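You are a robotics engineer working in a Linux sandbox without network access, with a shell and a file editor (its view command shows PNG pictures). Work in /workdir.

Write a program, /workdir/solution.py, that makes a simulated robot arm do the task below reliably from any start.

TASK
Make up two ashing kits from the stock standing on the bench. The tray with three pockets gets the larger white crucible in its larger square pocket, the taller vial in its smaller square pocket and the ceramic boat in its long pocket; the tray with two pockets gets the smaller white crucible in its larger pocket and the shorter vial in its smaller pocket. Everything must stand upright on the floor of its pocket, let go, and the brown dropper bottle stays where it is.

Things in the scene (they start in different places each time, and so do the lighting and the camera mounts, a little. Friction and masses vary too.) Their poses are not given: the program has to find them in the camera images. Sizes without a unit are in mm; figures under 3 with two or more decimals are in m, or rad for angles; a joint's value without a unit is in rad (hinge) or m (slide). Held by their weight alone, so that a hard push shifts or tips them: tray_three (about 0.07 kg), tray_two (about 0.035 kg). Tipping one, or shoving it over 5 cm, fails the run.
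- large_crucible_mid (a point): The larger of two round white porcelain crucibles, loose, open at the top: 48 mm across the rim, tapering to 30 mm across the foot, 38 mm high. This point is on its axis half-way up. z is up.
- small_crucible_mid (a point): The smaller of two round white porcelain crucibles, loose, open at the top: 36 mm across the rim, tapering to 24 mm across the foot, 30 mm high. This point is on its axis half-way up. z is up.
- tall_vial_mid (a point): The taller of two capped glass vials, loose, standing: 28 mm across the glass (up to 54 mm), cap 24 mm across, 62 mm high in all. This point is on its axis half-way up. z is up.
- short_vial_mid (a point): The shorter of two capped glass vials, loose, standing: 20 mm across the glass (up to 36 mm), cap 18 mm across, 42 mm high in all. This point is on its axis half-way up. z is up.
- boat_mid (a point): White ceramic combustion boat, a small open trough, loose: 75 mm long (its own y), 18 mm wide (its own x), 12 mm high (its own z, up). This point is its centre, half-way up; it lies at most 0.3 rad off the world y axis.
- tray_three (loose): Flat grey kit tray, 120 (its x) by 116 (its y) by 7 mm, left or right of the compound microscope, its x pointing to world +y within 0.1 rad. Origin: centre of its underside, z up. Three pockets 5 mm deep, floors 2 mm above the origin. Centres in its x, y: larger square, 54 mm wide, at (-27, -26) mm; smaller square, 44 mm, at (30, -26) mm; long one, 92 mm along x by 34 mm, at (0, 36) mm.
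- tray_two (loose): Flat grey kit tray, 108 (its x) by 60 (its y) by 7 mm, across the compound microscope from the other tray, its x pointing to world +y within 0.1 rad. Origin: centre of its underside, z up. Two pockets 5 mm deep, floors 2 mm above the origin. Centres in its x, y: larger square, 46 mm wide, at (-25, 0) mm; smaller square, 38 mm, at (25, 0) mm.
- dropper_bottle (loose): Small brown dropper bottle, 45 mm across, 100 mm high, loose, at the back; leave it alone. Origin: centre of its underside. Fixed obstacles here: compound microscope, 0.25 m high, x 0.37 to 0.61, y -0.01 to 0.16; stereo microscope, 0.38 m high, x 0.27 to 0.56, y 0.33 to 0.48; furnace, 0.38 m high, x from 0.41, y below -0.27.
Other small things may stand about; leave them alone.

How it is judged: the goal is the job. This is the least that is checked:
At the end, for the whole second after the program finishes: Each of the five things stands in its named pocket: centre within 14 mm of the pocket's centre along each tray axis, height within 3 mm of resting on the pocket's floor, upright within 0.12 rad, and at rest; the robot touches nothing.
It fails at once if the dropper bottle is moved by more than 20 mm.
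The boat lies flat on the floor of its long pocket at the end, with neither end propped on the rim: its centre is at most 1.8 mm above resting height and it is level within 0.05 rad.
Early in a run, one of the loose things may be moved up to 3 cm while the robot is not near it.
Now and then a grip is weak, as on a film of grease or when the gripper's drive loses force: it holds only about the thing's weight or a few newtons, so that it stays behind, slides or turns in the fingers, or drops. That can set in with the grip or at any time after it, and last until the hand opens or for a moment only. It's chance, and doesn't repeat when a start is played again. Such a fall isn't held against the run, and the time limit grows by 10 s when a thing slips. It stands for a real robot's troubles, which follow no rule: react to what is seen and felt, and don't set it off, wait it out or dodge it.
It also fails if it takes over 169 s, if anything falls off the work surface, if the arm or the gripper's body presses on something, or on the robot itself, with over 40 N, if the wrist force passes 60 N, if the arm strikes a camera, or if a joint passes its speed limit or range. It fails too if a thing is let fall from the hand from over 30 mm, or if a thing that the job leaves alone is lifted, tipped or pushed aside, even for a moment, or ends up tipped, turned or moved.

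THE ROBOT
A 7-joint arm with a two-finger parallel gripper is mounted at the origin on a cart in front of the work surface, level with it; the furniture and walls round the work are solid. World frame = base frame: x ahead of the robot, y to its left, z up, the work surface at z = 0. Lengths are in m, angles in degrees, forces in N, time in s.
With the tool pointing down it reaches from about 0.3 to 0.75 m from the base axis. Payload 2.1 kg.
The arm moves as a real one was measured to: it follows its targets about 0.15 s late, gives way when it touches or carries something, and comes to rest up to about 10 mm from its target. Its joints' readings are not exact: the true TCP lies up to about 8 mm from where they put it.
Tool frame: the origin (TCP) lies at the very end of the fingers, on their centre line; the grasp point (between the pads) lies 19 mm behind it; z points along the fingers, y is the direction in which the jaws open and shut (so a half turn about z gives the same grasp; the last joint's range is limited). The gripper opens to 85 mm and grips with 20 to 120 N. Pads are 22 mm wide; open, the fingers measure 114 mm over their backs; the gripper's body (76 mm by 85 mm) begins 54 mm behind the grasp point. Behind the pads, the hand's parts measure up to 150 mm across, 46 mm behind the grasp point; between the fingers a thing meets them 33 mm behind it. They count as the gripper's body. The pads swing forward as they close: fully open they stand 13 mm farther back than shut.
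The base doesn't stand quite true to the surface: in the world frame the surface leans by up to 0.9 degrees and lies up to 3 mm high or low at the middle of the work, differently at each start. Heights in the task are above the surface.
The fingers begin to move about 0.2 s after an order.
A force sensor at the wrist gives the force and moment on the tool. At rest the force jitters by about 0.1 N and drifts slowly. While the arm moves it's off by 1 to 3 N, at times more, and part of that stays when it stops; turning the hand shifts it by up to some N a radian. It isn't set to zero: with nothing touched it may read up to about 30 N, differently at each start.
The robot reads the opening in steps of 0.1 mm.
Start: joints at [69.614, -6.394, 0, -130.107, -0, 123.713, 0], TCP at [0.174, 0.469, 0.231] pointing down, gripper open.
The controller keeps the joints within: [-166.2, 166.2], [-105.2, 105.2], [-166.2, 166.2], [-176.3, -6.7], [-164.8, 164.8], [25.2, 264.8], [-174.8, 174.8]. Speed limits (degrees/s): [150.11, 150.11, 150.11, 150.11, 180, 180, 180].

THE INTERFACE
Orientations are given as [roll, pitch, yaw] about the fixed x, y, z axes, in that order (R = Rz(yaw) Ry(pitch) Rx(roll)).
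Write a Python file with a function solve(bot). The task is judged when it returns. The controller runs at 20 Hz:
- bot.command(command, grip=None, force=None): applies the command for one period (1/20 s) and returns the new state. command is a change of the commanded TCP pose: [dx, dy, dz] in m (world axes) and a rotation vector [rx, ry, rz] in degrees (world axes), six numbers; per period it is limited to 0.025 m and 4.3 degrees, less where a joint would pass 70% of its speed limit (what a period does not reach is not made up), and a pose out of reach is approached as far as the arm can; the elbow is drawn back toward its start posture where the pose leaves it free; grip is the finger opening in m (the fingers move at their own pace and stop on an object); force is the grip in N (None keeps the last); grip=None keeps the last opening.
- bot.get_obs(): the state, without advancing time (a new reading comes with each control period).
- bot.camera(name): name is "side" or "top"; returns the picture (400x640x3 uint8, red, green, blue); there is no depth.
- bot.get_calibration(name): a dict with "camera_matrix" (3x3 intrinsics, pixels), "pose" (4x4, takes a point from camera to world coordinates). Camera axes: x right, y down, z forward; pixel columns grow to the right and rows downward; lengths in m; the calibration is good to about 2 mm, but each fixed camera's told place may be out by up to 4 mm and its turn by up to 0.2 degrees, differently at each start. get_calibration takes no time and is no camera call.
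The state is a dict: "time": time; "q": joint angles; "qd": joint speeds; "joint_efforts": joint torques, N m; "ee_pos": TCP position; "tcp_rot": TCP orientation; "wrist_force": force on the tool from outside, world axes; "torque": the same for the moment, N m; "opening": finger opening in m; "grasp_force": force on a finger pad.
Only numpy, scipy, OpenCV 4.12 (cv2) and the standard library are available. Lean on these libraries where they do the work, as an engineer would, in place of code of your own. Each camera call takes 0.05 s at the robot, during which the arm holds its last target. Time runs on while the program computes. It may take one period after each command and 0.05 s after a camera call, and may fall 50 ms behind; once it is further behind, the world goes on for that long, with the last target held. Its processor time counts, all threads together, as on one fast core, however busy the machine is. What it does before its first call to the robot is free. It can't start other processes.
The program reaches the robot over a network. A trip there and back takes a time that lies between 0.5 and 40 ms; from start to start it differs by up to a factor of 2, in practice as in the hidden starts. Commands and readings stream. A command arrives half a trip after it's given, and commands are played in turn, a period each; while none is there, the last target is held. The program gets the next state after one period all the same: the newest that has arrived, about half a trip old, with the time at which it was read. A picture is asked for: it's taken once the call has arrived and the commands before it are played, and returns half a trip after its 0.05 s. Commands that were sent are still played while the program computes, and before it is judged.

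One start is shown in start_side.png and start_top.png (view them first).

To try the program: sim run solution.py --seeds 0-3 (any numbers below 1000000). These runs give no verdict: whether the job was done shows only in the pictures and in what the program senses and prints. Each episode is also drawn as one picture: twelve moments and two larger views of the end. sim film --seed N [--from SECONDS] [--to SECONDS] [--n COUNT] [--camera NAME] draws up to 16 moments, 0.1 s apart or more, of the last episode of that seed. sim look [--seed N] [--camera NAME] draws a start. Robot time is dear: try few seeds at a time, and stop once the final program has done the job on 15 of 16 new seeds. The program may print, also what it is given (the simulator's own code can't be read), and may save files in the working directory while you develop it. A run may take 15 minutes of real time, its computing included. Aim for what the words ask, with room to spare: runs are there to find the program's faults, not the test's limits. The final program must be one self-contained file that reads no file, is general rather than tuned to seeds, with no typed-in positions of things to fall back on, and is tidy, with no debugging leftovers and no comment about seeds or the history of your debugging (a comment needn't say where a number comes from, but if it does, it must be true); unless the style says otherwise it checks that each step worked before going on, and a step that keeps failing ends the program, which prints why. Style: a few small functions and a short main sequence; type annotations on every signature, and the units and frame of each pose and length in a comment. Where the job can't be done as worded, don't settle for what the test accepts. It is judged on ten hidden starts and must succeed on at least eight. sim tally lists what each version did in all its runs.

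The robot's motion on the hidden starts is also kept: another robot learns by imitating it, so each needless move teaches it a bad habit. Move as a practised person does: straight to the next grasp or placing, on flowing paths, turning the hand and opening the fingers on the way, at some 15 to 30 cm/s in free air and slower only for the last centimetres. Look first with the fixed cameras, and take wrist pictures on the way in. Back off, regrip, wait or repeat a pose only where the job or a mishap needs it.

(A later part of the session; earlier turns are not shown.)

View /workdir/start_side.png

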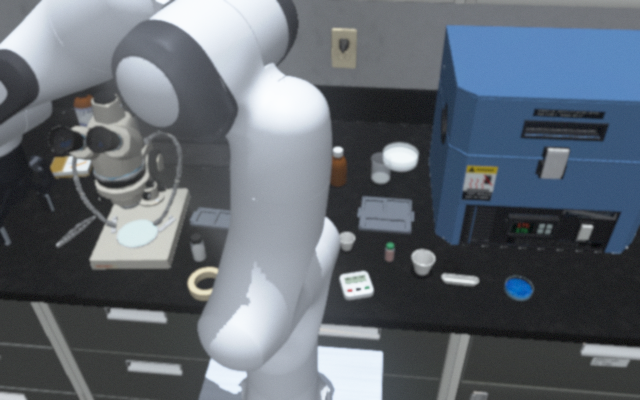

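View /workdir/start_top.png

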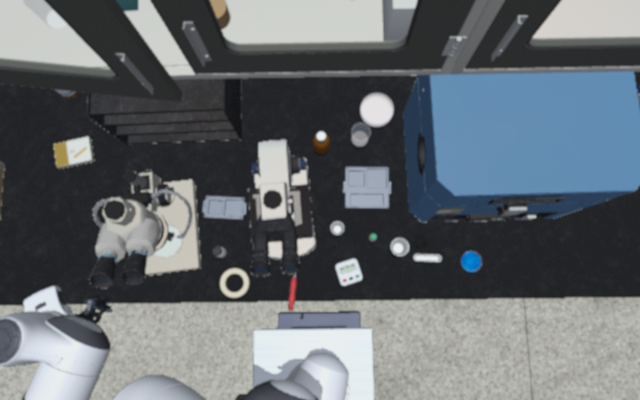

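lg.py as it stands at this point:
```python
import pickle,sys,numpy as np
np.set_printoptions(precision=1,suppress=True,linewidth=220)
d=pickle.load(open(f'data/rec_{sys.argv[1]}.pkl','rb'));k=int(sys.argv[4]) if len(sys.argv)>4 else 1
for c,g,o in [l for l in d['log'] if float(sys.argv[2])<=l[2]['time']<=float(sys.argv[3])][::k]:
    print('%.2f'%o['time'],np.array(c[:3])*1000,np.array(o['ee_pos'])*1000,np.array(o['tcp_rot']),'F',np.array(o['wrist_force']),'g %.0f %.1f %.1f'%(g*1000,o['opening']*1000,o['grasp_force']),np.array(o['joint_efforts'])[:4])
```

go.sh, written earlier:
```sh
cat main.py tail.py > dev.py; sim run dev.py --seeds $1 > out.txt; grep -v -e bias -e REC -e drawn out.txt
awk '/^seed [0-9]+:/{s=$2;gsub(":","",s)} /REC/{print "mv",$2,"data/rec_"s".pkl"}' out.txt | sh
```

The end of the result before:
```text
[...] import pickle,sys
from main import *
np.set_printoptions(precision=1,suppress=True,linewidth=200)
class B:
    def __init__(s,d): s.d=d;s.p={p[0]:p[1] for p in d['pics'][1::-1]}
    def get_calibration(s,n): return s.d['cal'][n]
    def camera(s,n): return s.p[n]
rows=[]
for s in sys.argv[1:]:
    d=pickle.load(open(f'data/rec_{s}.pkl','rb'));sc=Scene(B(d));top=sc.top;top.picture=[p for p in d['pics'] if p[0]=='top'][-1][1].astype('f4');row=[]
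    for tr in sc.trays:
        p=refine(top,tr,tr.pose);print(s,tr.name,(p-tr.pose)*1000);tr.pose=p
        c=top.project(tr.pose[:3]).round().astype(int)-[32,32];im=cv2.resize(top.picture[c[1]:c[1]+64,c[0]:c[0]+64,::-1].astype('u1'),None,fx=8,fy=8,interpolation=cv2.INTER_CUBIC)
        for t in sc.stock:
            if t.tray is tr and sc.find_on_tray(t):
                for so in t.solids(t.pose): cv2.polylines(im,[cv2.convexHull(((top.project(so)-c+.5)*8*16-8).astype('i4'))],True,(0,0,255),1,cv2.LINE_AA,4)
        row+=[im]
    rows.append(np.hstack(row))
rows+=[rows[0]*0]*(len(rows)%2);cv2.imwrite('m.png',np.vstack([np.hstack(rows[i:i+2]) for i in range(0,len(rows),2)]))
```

```bash
cd /workdir && sed -i 's/score > 0\.6/score > 0.4/' main.py && sh go.sh 4-7; grep drawn out.txt
```

```text
seed 4: ran (75.88 s, 0.82 s of it while the program computed)
  peaks (forces smoothed over 0.04 s; joint_speed as a share of its limit): {'wrist_N': 20.73, 'joint_speed': 0.47}
  printed:
    boat [352. 253.   6.] [-5.  2.] [ 504. -154.    8.] [-5.  2.]
       touch 5.2
       moved three-pocket tray top [-8.6 16.1  0.   2.1  0.   0. ]
       4.76 gripped 16.0 29 [ 1.9  3.3 11.7]
       10.18 placed [0.2 0.7 3.7] 16.0 29
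    small crucible [ 403. -169.   15.] [0. 0.] [492. 223.  17.] [0. 0.]
       13.53 gripped 33.0 30 [ 0.6 -0.3 -0.9]
       19.10 placed [ 0.9 -0.7 -1. ] 33.0 30
    large crucible [ 331. -308.   20.] [ 9. -2.] [ 554. -170.   22.] [ 0. -2.]
       25.46 gripped 45.1 30 [ 0.8 -0.2 -0.2]
       29.32 placed [ 1.5 -0.5 -1.1] 45.1 31
    tall vial [ 365. -230.   26.] [0. 4.] [ 559. -112.   28.] [0. 4.]
       33.33 gripped 27.0 31 [ 0.1 -0.3 -0.8]
       37.00 placed [ 2.2 -0.6 -3.3] 27.1 30
    short vial [428. -67.  17.] [ 0. 18.] [494. 277.  19.] [ 9. 18.]
       40.67 gripped 18.8 32 [ 0.6  0.1 -2. ]
       46.24 placed [ 1.2 -0.3 -0.3] 18.8 33
       on tray large crucible 0.6 [-1.2  2.1  0.   0.   0.   0. ]
       on tray small crucible 0.83 [-3.4 -1.3  0.   0.   0.   0. ]
       on tray tall vial 0.83 [ -0.8   1.    0.    0.  -15.9  48. ]
       on tray short vial 0.96 [-1.9 -2.2 -0.   0.  11.1  5.2]
       on tray boat 0.9 [  7.3 -10.8  -0.   17.    0.    0. ]
    boat [ 502. -152.    8.] [-3.  0.] [ 495. -141.    8.] [-4.  0.]
       touch 12.7
       54.31 gripped 0.1 0 [-0.4  2.1 15.3]
    boat: the fingers closed to 0 mm
       on bench boat 0.66 [374.  11.   0. 900.   0.   0.]
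       on tray boat 0.88 [  9.4 -11.5  -0.   43.2   0.    0. ]
    boat [ 504. -152.    8.] [-1.  0.] [ 495. -141.    8.] [-4.  0.]
       touch 12.8
       62.67 gripped 0.1 0 [ 2.   1.3 15.6]
    boat: the fingers closed to 0 mm
       on bench boat 0.66 [374.  11.   0. 900.   0.   0.]
       on tray boat 0.88 [ 11.4 -11.5  -0.   39.7   0.    0. ]
    boat [ 506. -152.    8.] [-1.  2.] [ 495. -141.    8.] [-4.  2.]
       touch 12.9
       70.97 gripped 0.1 0 [ 2.1  1.3 15.4]
    boat: the fingers closed to 0 mm
       on bench boat 0.66 [374.  11.   0. 900.   0.   0.]
       on tray boat 0.88 [ 14.  -11.4  -0.   35.9   0.    0. ]
    Stopped: the boat is not in its pocket after 4 tries.
seed 5: ran (49.13 s, 0.32 s of it while the program computed)
  peaks (forces smoothed over 0.04 s; joint_speed as a share of its limit): {'wrist_N': 14.17, 'joint_speed': 0.45}
  printed:
    large crucible [361. 245.  20.] [-9.  0.] [502. 219.  22.] [0. 0.]
       moved boat top [ 18.7 -13.    0.   -0.8   0.    0. ]
       4.08 gripped 45.0 31 [ 0.6  0.2 -0.3]
       7.05 placed [0.8 1.2 0.6] 45.0 31
    small crucible [ 371. -234.   15.] [ 0. -6.] [ 537. -179.   17.] [ 0. -6.]
       13.26 gripped 32.9 30 [ 0.3 -0.1  0.2]
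       16.62 placed [ 0.7 -0.4  1.8] 32.9 30
    boat [ 417. -175.    6.] [13.  4.] [441. 250.   8.] [-3.  4.]
       touch -0.7
       21.03 gripped 16.0 29 [ 3.2 -0.3  5.4]
       26.35 placed [ 0.5 -0.1  5.6] 16.0 30
    short vial [ 341. -310.   17.] [9. 4.] [ 542. -127.   19.] [0. 4.]
       32.72 gripped 18.5 30 [ 0.7  0.7 -1.9]
       36.48 placed [ 1.8 -0.2  3. ] 18.5 31
    tall vial [419. -65.  26.] [ 0. 20.] [504. 281.  28.] [ 9. 20.]
       40.11 gripped 26.6 30 [ 0.8  0.2 -1.4]
       45.33 placed [ 0.8 -0.3  5.6] 26.6 31
       on tray large crucible 0.47 [-2.2  3.   0.   0.   0.   0. ]
       on tray small crucible 0.49 [-3.3  0.1  0.   0.   0.   0. ]
       on tray tall vial 0.82 [-2.4 -2.1  0.   0.  14.2  2.8]
       on tray short vial 0.95 [   2.2   -2.9   -0.     0.   -31.  -108.8]
       on tray boat 0.53 [ -2.8  -0.9  -0.  -15.4   0.    0. ]
    Both kits are made up.
seed 6: ran (49.58 s, 0.35 s of it while the program computed)
  peaks (forces smoothed over 0.04 s; joint_speed as a share of its limit): {'wrist_N': 22.13, 'joint_speed': 0.38}
  printed:
    boat [422. -80.   6.] [-12.  12.] [ 502. -159.    8.] [-1. 12.]
       touch 5.6
       moved large crucible side [-17.1  -9.6   0.    0.    0.    0. ]
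       6.64 gripped 15.8 29 [ 2.5 -1.  11.3]
       9.60 placed [ 1.2  0.4 -0.5] 15.8 30
    small crucible [ 331. -325.   15.] [9. 0.] [511. 227.  17.] [0. 0.]
       13.75 gripped 33.0 30 [ 0.4 -0.3 -0.4]
       19.61 placed [ 1.3 -1.2  2.5] 32.9 30
    tall vial [357. 244.  26.] [-9.  2.] [ 565. -132.   28.] [0. 2.]
       23.31 gripped 26.9 31 [-0.8 -0.1 -1.3]
       28.97 placed [ 2.   1.8 -2.2] 26.9 31
    large crucible [ 381. -171.   20.] [0. 0.] [ 564. -189.   22.] [0. 0.]
       32.77 gripped 45.1 31 [ 0.4 -1.1 -0.3]
       35.92 placed [ 1.2 -0.5 -0.5] 45.1 31
    short vial [ 378. -232.   17.] [-36.  22.] [511. 283.  19.] [18. 22.]
       40.08 gripped 18.8 32 [ 0.9 -0.2 -1.3]
       45.79 placed [ 0.1  0.3 -0.4] 19.0 23
       on tray large crucible 0.65 [-0.4  0.1  0.   0.   0.   0. ]
       on tray small crucible 0.9 [-2.6 -3.4  0.   0.   0.   0. ]
       on tray tall vial 0.84 [-5.2  5.9 -0.   0.  16.9 98.1]
       on tray short vial 0.96 [-1.1  1.1 -0.   0.   5.7 21.2]
       on tray boat 0.9 [ 0.4  2.8 -0.  -0.4  0.   0. ]
    Both kits are made up.
seed 7: ran (51.63 s, 0.4 s of it while the program computed)
  peaks (forces smoothed over 0.04 s; joint_speed as a share of its limit): {'wrist_N': 14.64, 'joint_speed': 0.46}
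  printed:
    small crucible [429. -73.  15.] [-9. -4.] [504. 218.  17.] [ 0. -4.]
       moved boat top [-0.4  1.5  0.  -8.1  0.   0. ]
       moved short vial top [22.7  8.1  0.   0.   0.   0. ]
       5.91 gripped 33.0 30 [ 0.2  0.1 -0.1]
       11.28 placed [ 0.9 -0.2  5.1] 33.0 30
       moved boat top [ 0.4 -1.7  0.  -0.   0.   0. ]
    large crucible [ 365. -244.   20.] [ 9. -8.] [ 572. -185.   22.] [ 0. -8.]
       17.48 gripped 45.0 31 [ 0.2 -0.5  0.2]
       20.79 placed [0.9 0.  3.8] 45.0 31
    boat [ 400. -157.    6.] [16.  4.] [ 509. -157.    8.] [2. 4.]
       touch 1.1
       25.41 gripped 16.0 29 [ 3.  -0.2  7.3]
       28.43 placed [ 1.1 -0.5  1.3] 16.0 30
    short vial [ 368. -305.   17.] [-36.  18.] [503. 273.  19.] [ 9. 18.]
       32.69 gripped 18.5 30 [ 1.4 -0.3 -1.3]
       38.31 placed [0.7 0.8 8.6] 18.5 31
    tall vial [352. 250.  26.] [-9.  4.] [ 571. -125.   28.] [0. 4.]
       41.92 gripped 26.9 31 [-0.5  0.2 -1.2]
       47.58 placed [ 2.1  1.9 -1.9] 26.9 31
       on tray large crucible 0.51 [ 0.3 -0.3  0.   0.   0.   0. ]
       on tray small crucible 0.79 [-1.5 -0.3  0.   0.   0.   0. ]
       on tray tall vial 0.78 [ 0.   6.1  0.   0.  19.4 -2. ]
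       on tray short vial 0.98 [-0.2  0.2 -0.   0.   4.5  3.6]
       on tray boat 0.81 [ 0.   0.8 -0.  12.2  0.   0. ]
    Both kits are made up.
4 run
seed 4 drawn, picture: /workdir/pics/film_30_4.png
seed 5 drawn, picture: /workdir/pics/film_30_5.png
seed 6 drawn, picture: /workdir/pics/film_30_6.png
seed 7 drawn, picture: /workdir/pics/film_30_7.png
```

```bash
cd /workdir && python lg.py 4 3.0 5.3; python lg.py 5 19.6 21.3
```

View /workdir/pics/film_30_4.png

```text
3.03 [ 0.   0.  -3.3] [350.8 251.6  33.3] [180.   -2.1  84.9] F [-8.7 -0.7 -3. ] g 42 42.0 0.0 [ -1.2 -25.1  -0.1  16.8]
3.08 [ 0.   0.1 -2.5] [351.1 250.8  28.3] [-180.    -2.    84.8] F [-8.4 -0.9 -3.2] g 42 42.0 0.0 [ -0.9 -26.    0.1  16.7]
3.13 [ 0.1  0.2 -1.8] [351.6 250.2  23.5] [180.   -1.9  84.8] F [-8.3 -0.3 -2.3] g 42 42.0 0.0 [ -0.6 -26.9   0.1  16.7]
3.18 [ 0.1  0.3 -1.3] [352.1 249.9  19.3] [180.   -1.7  84.8] F [-7.6 -1.1 -2.5] g 42 42.0 0.0 [ -0.6 -27.6   0.1  16.5]
3.23 [ 0.1  0.4 -1. ] [352.6 250.   15.8] [179.9  -1.6  84.8] F [-7.8 -1.  -3.3] g 42 42.0 0.0 [ -0.7 -28.1  -0.1  16.4]
3.28 [ 0.1  0.5 -0.9] [353.1 250.4  13.1] [179.9  -1.6  84.8] F [-7.8 -0.8 -2.7] g 42 42.0 0.0 [ -0.9 -28.3  -0.2  16.2]
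3.33 [ 0.1  0.5 -0.8] [353.5 251.1  11.2] [179.8  -1.5  84.8] F [-7.8 -1.  -2.7] g 42 42.0 0.0 [ -1.  -28.4  -0.3  16. ]
3.38 [ 0.1  0.5 -0.8] [353.8 251.9  10. ] [179.8  -1.5  84.9] F [-7.8 -0.5 -2.7] g 42 42.0 0.0 [ -1.1 -28.2  -0.4  15.8]
3.43 [ 0.1  0.4 -0.8] [354.2 252.7   9.2] [179.8  -1.6  84.8] F [-7.8 -1.  -2.7] g 42 42.0 0.0 [ -1.1 -28.   -0.3  15.6]
3.48 [ 0.1  0.3 -0.9] [354.3 253.3   8.8] [179.8  -1.7  84.8] F [-8.  -0.6 -2.6] g 42 42.0 0.0 [ -1.1 -27.7  -0.3  15.5]
3.53 [ 0.   0.2 -1. ] [354.5 253.9   8.4] [179.8  -1.7  84.8] F [-8.2 -0.6 -2.5] g 42 42.0 0.0 [ -1.  -27.5  -0.2  15.5]
3.58 [ 0.   0.2 -1.2] [354.6 254.2   8.1] [179.8  -1.8  84.8] F [-8.1 -0.7 -2.3] g 42 42.0 0.0 [ -1.  -27.4  -0.1  15.4]
3.63 [ 0.   0.1 -1.3] [354.7 254.4   7.6] [179.8  -1.9  84.8] F [-8.1 -0.7 -2.6] g 42 42.0 0.0 [ -0.9 -27.3  -0.   15.4]
3.68 [ 0.   0.1 -1.4] [354.7 254.6   7. ] [179.9  -2.   84.7] F [-8.2 -0.9 -2.4] g 42 42.0 0.0 [ -0.9 -27.2   0.   15.4]
3.73 [ 0.   0.1 -1.4] [354.6 254.6   6.1] [179.9  -2.   84.7] F [-8.  -1.  -2.1] g 42 42.0 0.0 [ -0.8 -27.3   0.1  15.3]
3.78 [ 0.   0.1 -1.5] [354.7 254.7   5.1] [179.9  -2.1  84.7] F [-13.4  -6.5  19.5] g 42 42.0 11.8 [ -0.9 -26.8   0.2  14.9]
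3.83 [ 0.   0.1 -1.5] [354.8 254.6   5.2] [180.   -2.1  84.7] F [-14.5  -5.4  14. ] g 42 42.0 8.2 [ -0.7 -26.1   0.5  14.9]
3.88 [-0.9 -0.6  7.5] [354.7 254.7   5.1] [-180.    -2.2   84.7] F [-15.   -5.9  16.4] g 42 42.0 9.5 [ -0.6 -25.5   0.7  14.6]
3.93 [-0.7 -0.3  1.9] [354.7 254.6   5.1] [-179.9   -2.2   84.7] F [-14.6  -5.8  15.4] g 42 42.0 9.0 [ -0.2 -26.5   0.5  15. ]
3.98 [-1.8 -0.8  4.7] [354.8 254.7   5.3] [-179.9   -2.3   84.7] F [-13.4  -4.6   7.4] g 42 42.0 4.8 [ -0.4 -28.4   0.4  15.7]
4.03 [-2.8 -1.3  7.3] [354.9 254.8   5.4] [-179.9   -2.3   84.7] F [-13.   -5.1   6. ] g 42 42.0 4.3 [ -0.5 -29.6   0.4  16.1]
4.08 [-0.7 -0.1  0.9] [355.  254.9   5.6] [-180.    -2.3   84.7] F [-9.6 -1.9 -1.8] g 42 42.0 0.6 [ -0.3 -31.7   0.1  16.8]
4.13 [-0.8  0.   0.8] [355.6 255.6   6.3] [180.   -2.4  84.7] F [-8.2 -1.8 -3.4] g 42 42.0 0.0 [ -0.3 -32.4  -0.4  16.4]
4.18 [-0.7 -0.5  1. ] [356.2 256.7   7.8] [180.   -2.4  84.8] F [-8.2 -1.7 -2.9] g 42 42.0 0.0 [ -0.3 -31.8  -0.3  15.6]
4.23 [-0.4 -0.4  0.9] [356.6 257.8   9.6] [180.   -2.3  84.9] F [-7.7 -0.8 -2.9] g 42 42.0 0.0 [ -0.4 -31.1  -0.4  15. ]
4.28 [-0.3 -0.4  0.8] [356.6 258.5  11.5] [180.   -2.3  84.9] F [-8.1 -1.1 -3.6] g 42 42.0 0.0 [ -0.6 -30.7  -0.4  14.8]
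4.33 [0.7 0.5 1.2] [356.4 259.   13.1] [180.   -2.3  84.9] F [-8.  -0.8 -2.9] g 0 42.0 0.0 [ -0.9 -30.4  -0.5  14.5]
4.56 [-0. -0.  0.] [356.6 259.5  17.4] [180.   -2.2  84.9] F [-8.2 -0.6 -2.9] g 0 33.6 0.0 [ -0.9 -30.   -0.2  14.5]
4.61 [-0.  -0.1 -0. ] [356.7 259.2  17.5] [180.   -2.2  84.9] F [-8.1 -0.9 -2.7] g 0 26.2 0.0 [ -0.8 -30.2  -0.   14.6]
4.66 [-0.  0.  0.] [356.6 258.8  17.4] [180.   -2.2  84.9] F [-7.9 -0.8 -2.8] g 0 18.8 0.0 [ -0.9 -30.2   0.2  14.7]
4.71 [0. 0. 0.] [356.8 258.8  17.7] [180.   -2.2  84.9] F [-8.  -0.8 -2.7] g 0 16.0 29.2 [ -1.  -29.8   0.3  14.4]
4.76 [-0. -0. -0.] [356.8 258.6  17.7] [180.   -2.2  84.9] F [-8.1 -0.9 -2.7] g 0 16.0 29.1 [ -1.  -30.1   0.4  14.6]
4.81 [-0.3 -0.4 -0.7] [356.6 258.4  17.6] [180.   -2.1  84.9] F [-8.2 -1.1 -2.5] g 0 16.0 29.2 [ -1.  -30.2   0.3  14.8]
4.86 [-0.4 -0.5 -0.5] [356.5 258.4  17.5] [180.   -2.1  84.9] F [-8.1 -0.8 -1.7] g 0 16.0 29.3 [ -1.  -29.9   0.4  14.4]
4.91 [-0.5 -0.6 -0.1] [356.5 258.4  17.5] [180.   -2.1  84.9] F [-8.2 -0.7 -0.8] g 0 16.0 29.4 [ -1.  -29.7   0.3  14.1]
4.96 [-0.7 -0.7  0.6] [356.5 258.3  17.5] [180.   -2.1  84.9] F [-8.2 -0.4 -0.4] g 0 16.0 29.5 [ -1.  -29.5   0.2  13.8]
5.01 [-0.7 -0.8  1.4] [356.5 258.3  17.5] [180.   -2.1  84.9] F [-8.  -0.2 -0.6] g 0 16.0 29.5 [ -1.  -29.6   0.2  13.7]
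5.06 [-0.7 -0.8  2.4] [356.3 258.1  17.5] [180.   -2.1  84.9] F [-8.  -0.1 -1.2] g 0 16.0 29.4 [ -1.  -29.9   0.2  13.8]
5.11 [-0.7 -0.7  3.4] [356.1 257.7  17.6] [180.   -2.   84.8] F [-8.  -0.3 -2.3] g 0 16.0 29.3 [ -1.  -30.6   0.2  14.2]
5.16 [-0.7 -0.7  4.6] [355.4 256.8  17.7] [-180.    -1.9   84.8] F [-8.1 -0.5 -3.3] g 0 16.0 29.2 [ -0.9 -31.6   0.3  15. ]
5.21 [-0.8 -0.7  6. ] [354.6 255.8  18.3] [-179.9   -1.7   84.8] F [-8.  -1.  -3.9] g 0 16.0 29.1 [ -0.9 -32.5   0.3  15.7]
5.26 [-0.8 -0.7  7.5] [353.8 255.1  19.9] [-179.8   -1.5   84.8] F [-7.9 -1.3 -3.9] g 0 16.0 29.1 [ -0.8 -33.1   0.2  16.1]
19.61 [ 0.1  0.  -1.1] [ 420.6 -174.4    7.7] [-179.8   -4.   102.5] F [ 1.5 -9.  -1.5] g 42 42.0 0.0 [ -1.6 -30.6   0.4  16.2]
19.66 [ 0.   0.  -1.2] [ 420.9 -174.4    7.3] [-179.8   -4.   102.5] F [ 1.5 -8.8 -1.3] g 42 42.0 0.0 [ -1.6 -30.4   0.4  16.1]
19.71 [-0.   0.  -1.3] [ 421.1 -174.4    6.7] [-179.9   -4.   102.5] F [ 1.4 -8.9 -1.4] g 42 42.0 0.0 [ -1.6 -30.4   0.4  16. ]
19.76 [-0.   0.  -1.4] [ 421.1 -174.4    5.9] [-179.9   -4.   102.5] F [ 1.5 -8.9 -1.4] g 42 42.0 0.0 [ -1.6 -30.4   0.5  15.9]
19.81 [-0.1  0.  -1.4] [ 421.1 -174.3    4.8] [-180.    -4.   102.5] F [ 1.7 -9.  -1.3] g 42 42.0 0.0 [ -1.6 -30.5   0.5  15.9]
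19.86 [-0.1  0.  -1.5] [ 421.  -174.2    3.5] [-180.    -4.   102.5] F [ 1.3 -9.  -1.3] g 42 42.0 0.0 [ -1.6 -30.6   0.5  15.9]
19.91 [-0.   0.  -1.4] [ 420.9 -174.2    2. ] [-180.    -4.   102.5] F [ 1.8 -9.1 -1.6] g 42 42.0 0.0 [ -1.6 -30.7   0.5  15.9]
19.96 [-0.   0.  -1.4] [ 420.7 -174.1    0.4] [-180.    -4.   102.5] F [ 1.1 -9.4 -1.7] g 42 42.0 0.0 [ -1.6 -30.9   0.5  16. ]
20.01 [-0.  -0.  -1.4] [ 420.8 -174.1   -0.8] [180.   -4.  102.5] F [-5.9 -7.7 18.8] g 42 42.0 10.9 [ -1.6 -29.8   0.4  15.4]
20.06 [-0.  -0.  -1.4] [ 420.9 -174.1   -0.7] [179.9  -4.  102.6] F [-4.4 -6.9 11.7] g 42 42.0 6.8 [ -1.5 -29.2   0.6  15.1]
20.11 [-0.9  0.4  6.2] [ 420.9 -174.2   -0.7] [179.9  -4.  102.6] F [-4.6 -7.  11.4] g 42 42.0 6.5 [ -1.5 -28.6   0.6  14.9]
20.16 [-0.7  0.3  1.7] [ 420.9 -174.1   -0.7] [179.9  -4.  102.6] F [-4.5 -7.1 11.3] g 42 42.0 6.4 [ -1.4 -29.6   0.6  15.2]
20.21 [-1.7  0.8  4.3] [ 420.9 -174.1   -0.6] [179.9  -4.1 102.6] F [-4.2 -7.   9. ] g 42 42.0 5.2 [ -1.4 -31.1   0.6  15.7]
20.26 [-3.   1.4  7.8] [ 420.9 -174.2   -0.5] [179.9  -4.  102.6] F [-4.1 -7.1  7.5] g 42 42.0 4.6 [ -1.5 -32.3   0.6  16.1]
20.31 [-0.6  0.3  1. ] [ 421.  -174.2   -0.4] [179.9  -4.  102.6] F [-2.5 -7.8  2. ] g 42 42.0 1.9 [ -1.5 -34.5   0.4  16.9]
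20.36 [-0.5  0.2  0.8] [ 421.5 -174.4    0.2] [179.8  -4.  102.6] F [ 1.4 -9.4 -1.8] g 42 42.0 0.0 [ -1.4 -35.4   0.3  16.8]
20.41 [-0.6  0.2  1. ] [ 422.4 -174.7    1.4] [179.7  -4.  102.6] F [ 1.5 -9.1 -2.1] g 42 42.0 0.0 [ -1.  -34.9   0.4  16.4]
20.46 [-0.8  0.3  1.1] [ 423.1 -174.8    3. ] [179.7  -3.9 102.6] F [ 1.6 -9.2 -1.8] g 42 42.0 0.0 [ -0.5 -34.4   0.4  16. ]
20.51 [-0.4  0.1  0.9] [ 423.4 -174.8    4.6] [179.6  -4.  102.6] F [ 1.8 -9.  -1.8] g 42 42.0 0.0 [ -0.2 -34.1   0.5  15.7]
20.56 [-0.2  0.3  0.9] [ 423.6 -174.7    6.1] [179.6  -4.  102.6] F [ 1.4 -9.3 -1.2] g 42 42.0 0.0 [ -0.  -33.8   0.5  15.3]
20.61 [ 0.8 -0.3  0.8] [ 423.8 -174.6    7.6] [179.6  -4.  102.6] F [ 1.7 -8.8 -1.7] g 0 42.0 0.0 [  0.  -33.6   0.5  15.2]
20.78 [-0.  0. -0.] [ 424.1 -174.6   10.9] [179.7  -3.9 102.6] F [ 1.4 -9.3 -1.8] g 0 40.6 0.0 [ -0.1 -33.2   0.5  15.1]
20.83 [-0.  0. -0.] [ 424.1 -174.6   11.1] [179.7  -3.9 102.6] F [ 1.4 -9.2 -1.6] g 0 33.6 0.0 [ -0.1 -33.3   0.5  15.1]
20.88 [-0.  0. -0.] [ 424.1 -174.5   11.1] [179.7  -3.9 102.6] F [ 1.5 -9.5 -1.8] g 0 26.2 0.0 [ -0.1 -33.4   0.5  15.2]
20.93 [-0. -0.  0.] [ 423.9 -174.5   11. ] [179.7  -3.9 102.6] F [ 1.5 -9.2 -1.7] g 0 18.8 0.0 [ -0.1 -33.5   0.5  15.3]
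20.98 [ 0. -0.  0.] [ 423.9 -174.5   11.3] [179.7  -3.9 102.6] F [ 1.7 -9.3 -1.6] g 0 16.0 29.3 [ -0.2 -33.    0.5  15. ]
21.03 [-0.  0. -0.] [ 424.  -174.5   11.4] [179.7  -3.9 102.6] F [ 1.5 -9.3 -1.7] g 0 16.0 29.2 [ -0.2 -33.2   0.5  15.1]
21.08 [-0.4  0.1 -0.6] [ 423.7 -174.3   11.3] [179.7  -3.9 102.6] F [ 1.5 -9.2 -1.8] g 0 16.0 29.3 [ -0.2 -33.4   0.5  15.3]
21.13 [-0.5  0.2 -0.4] [ 423.5 -174.3   11.2] [179.8  -3.9 102.6] F [ 1.5 -9.4 -0.7] g 0 16.0 29.4 [ -0.3 -33.2   0.6  15.1]
21.18 [-0.7  0.3  0. ] [ 423.5 -174.3   11.2] [179.8  -3.9 102.6] F [ 1.6 -9.3 -0.6] g 0 16.0 29.4 [ -0.3 -33.    0.6  14.9]
21.23 [-0.9  0.3  0.8] [ 423.5 -174.3   11.2] [179.8  -3.9 102.6] F [ 1.9 -9.4 -0.3] g 0 16.0 29.4 [ -0.3 -32.8   0.6  14.7]
21.28 [-1.   0.3  1.8] [ 423.4 -174.2   11.1] [179.8  -3.9 102.6] F [ 2.  -9.4  0.2] g 0 16.0 29.5 [ -0.3 -33.    0.5  14.5]
```

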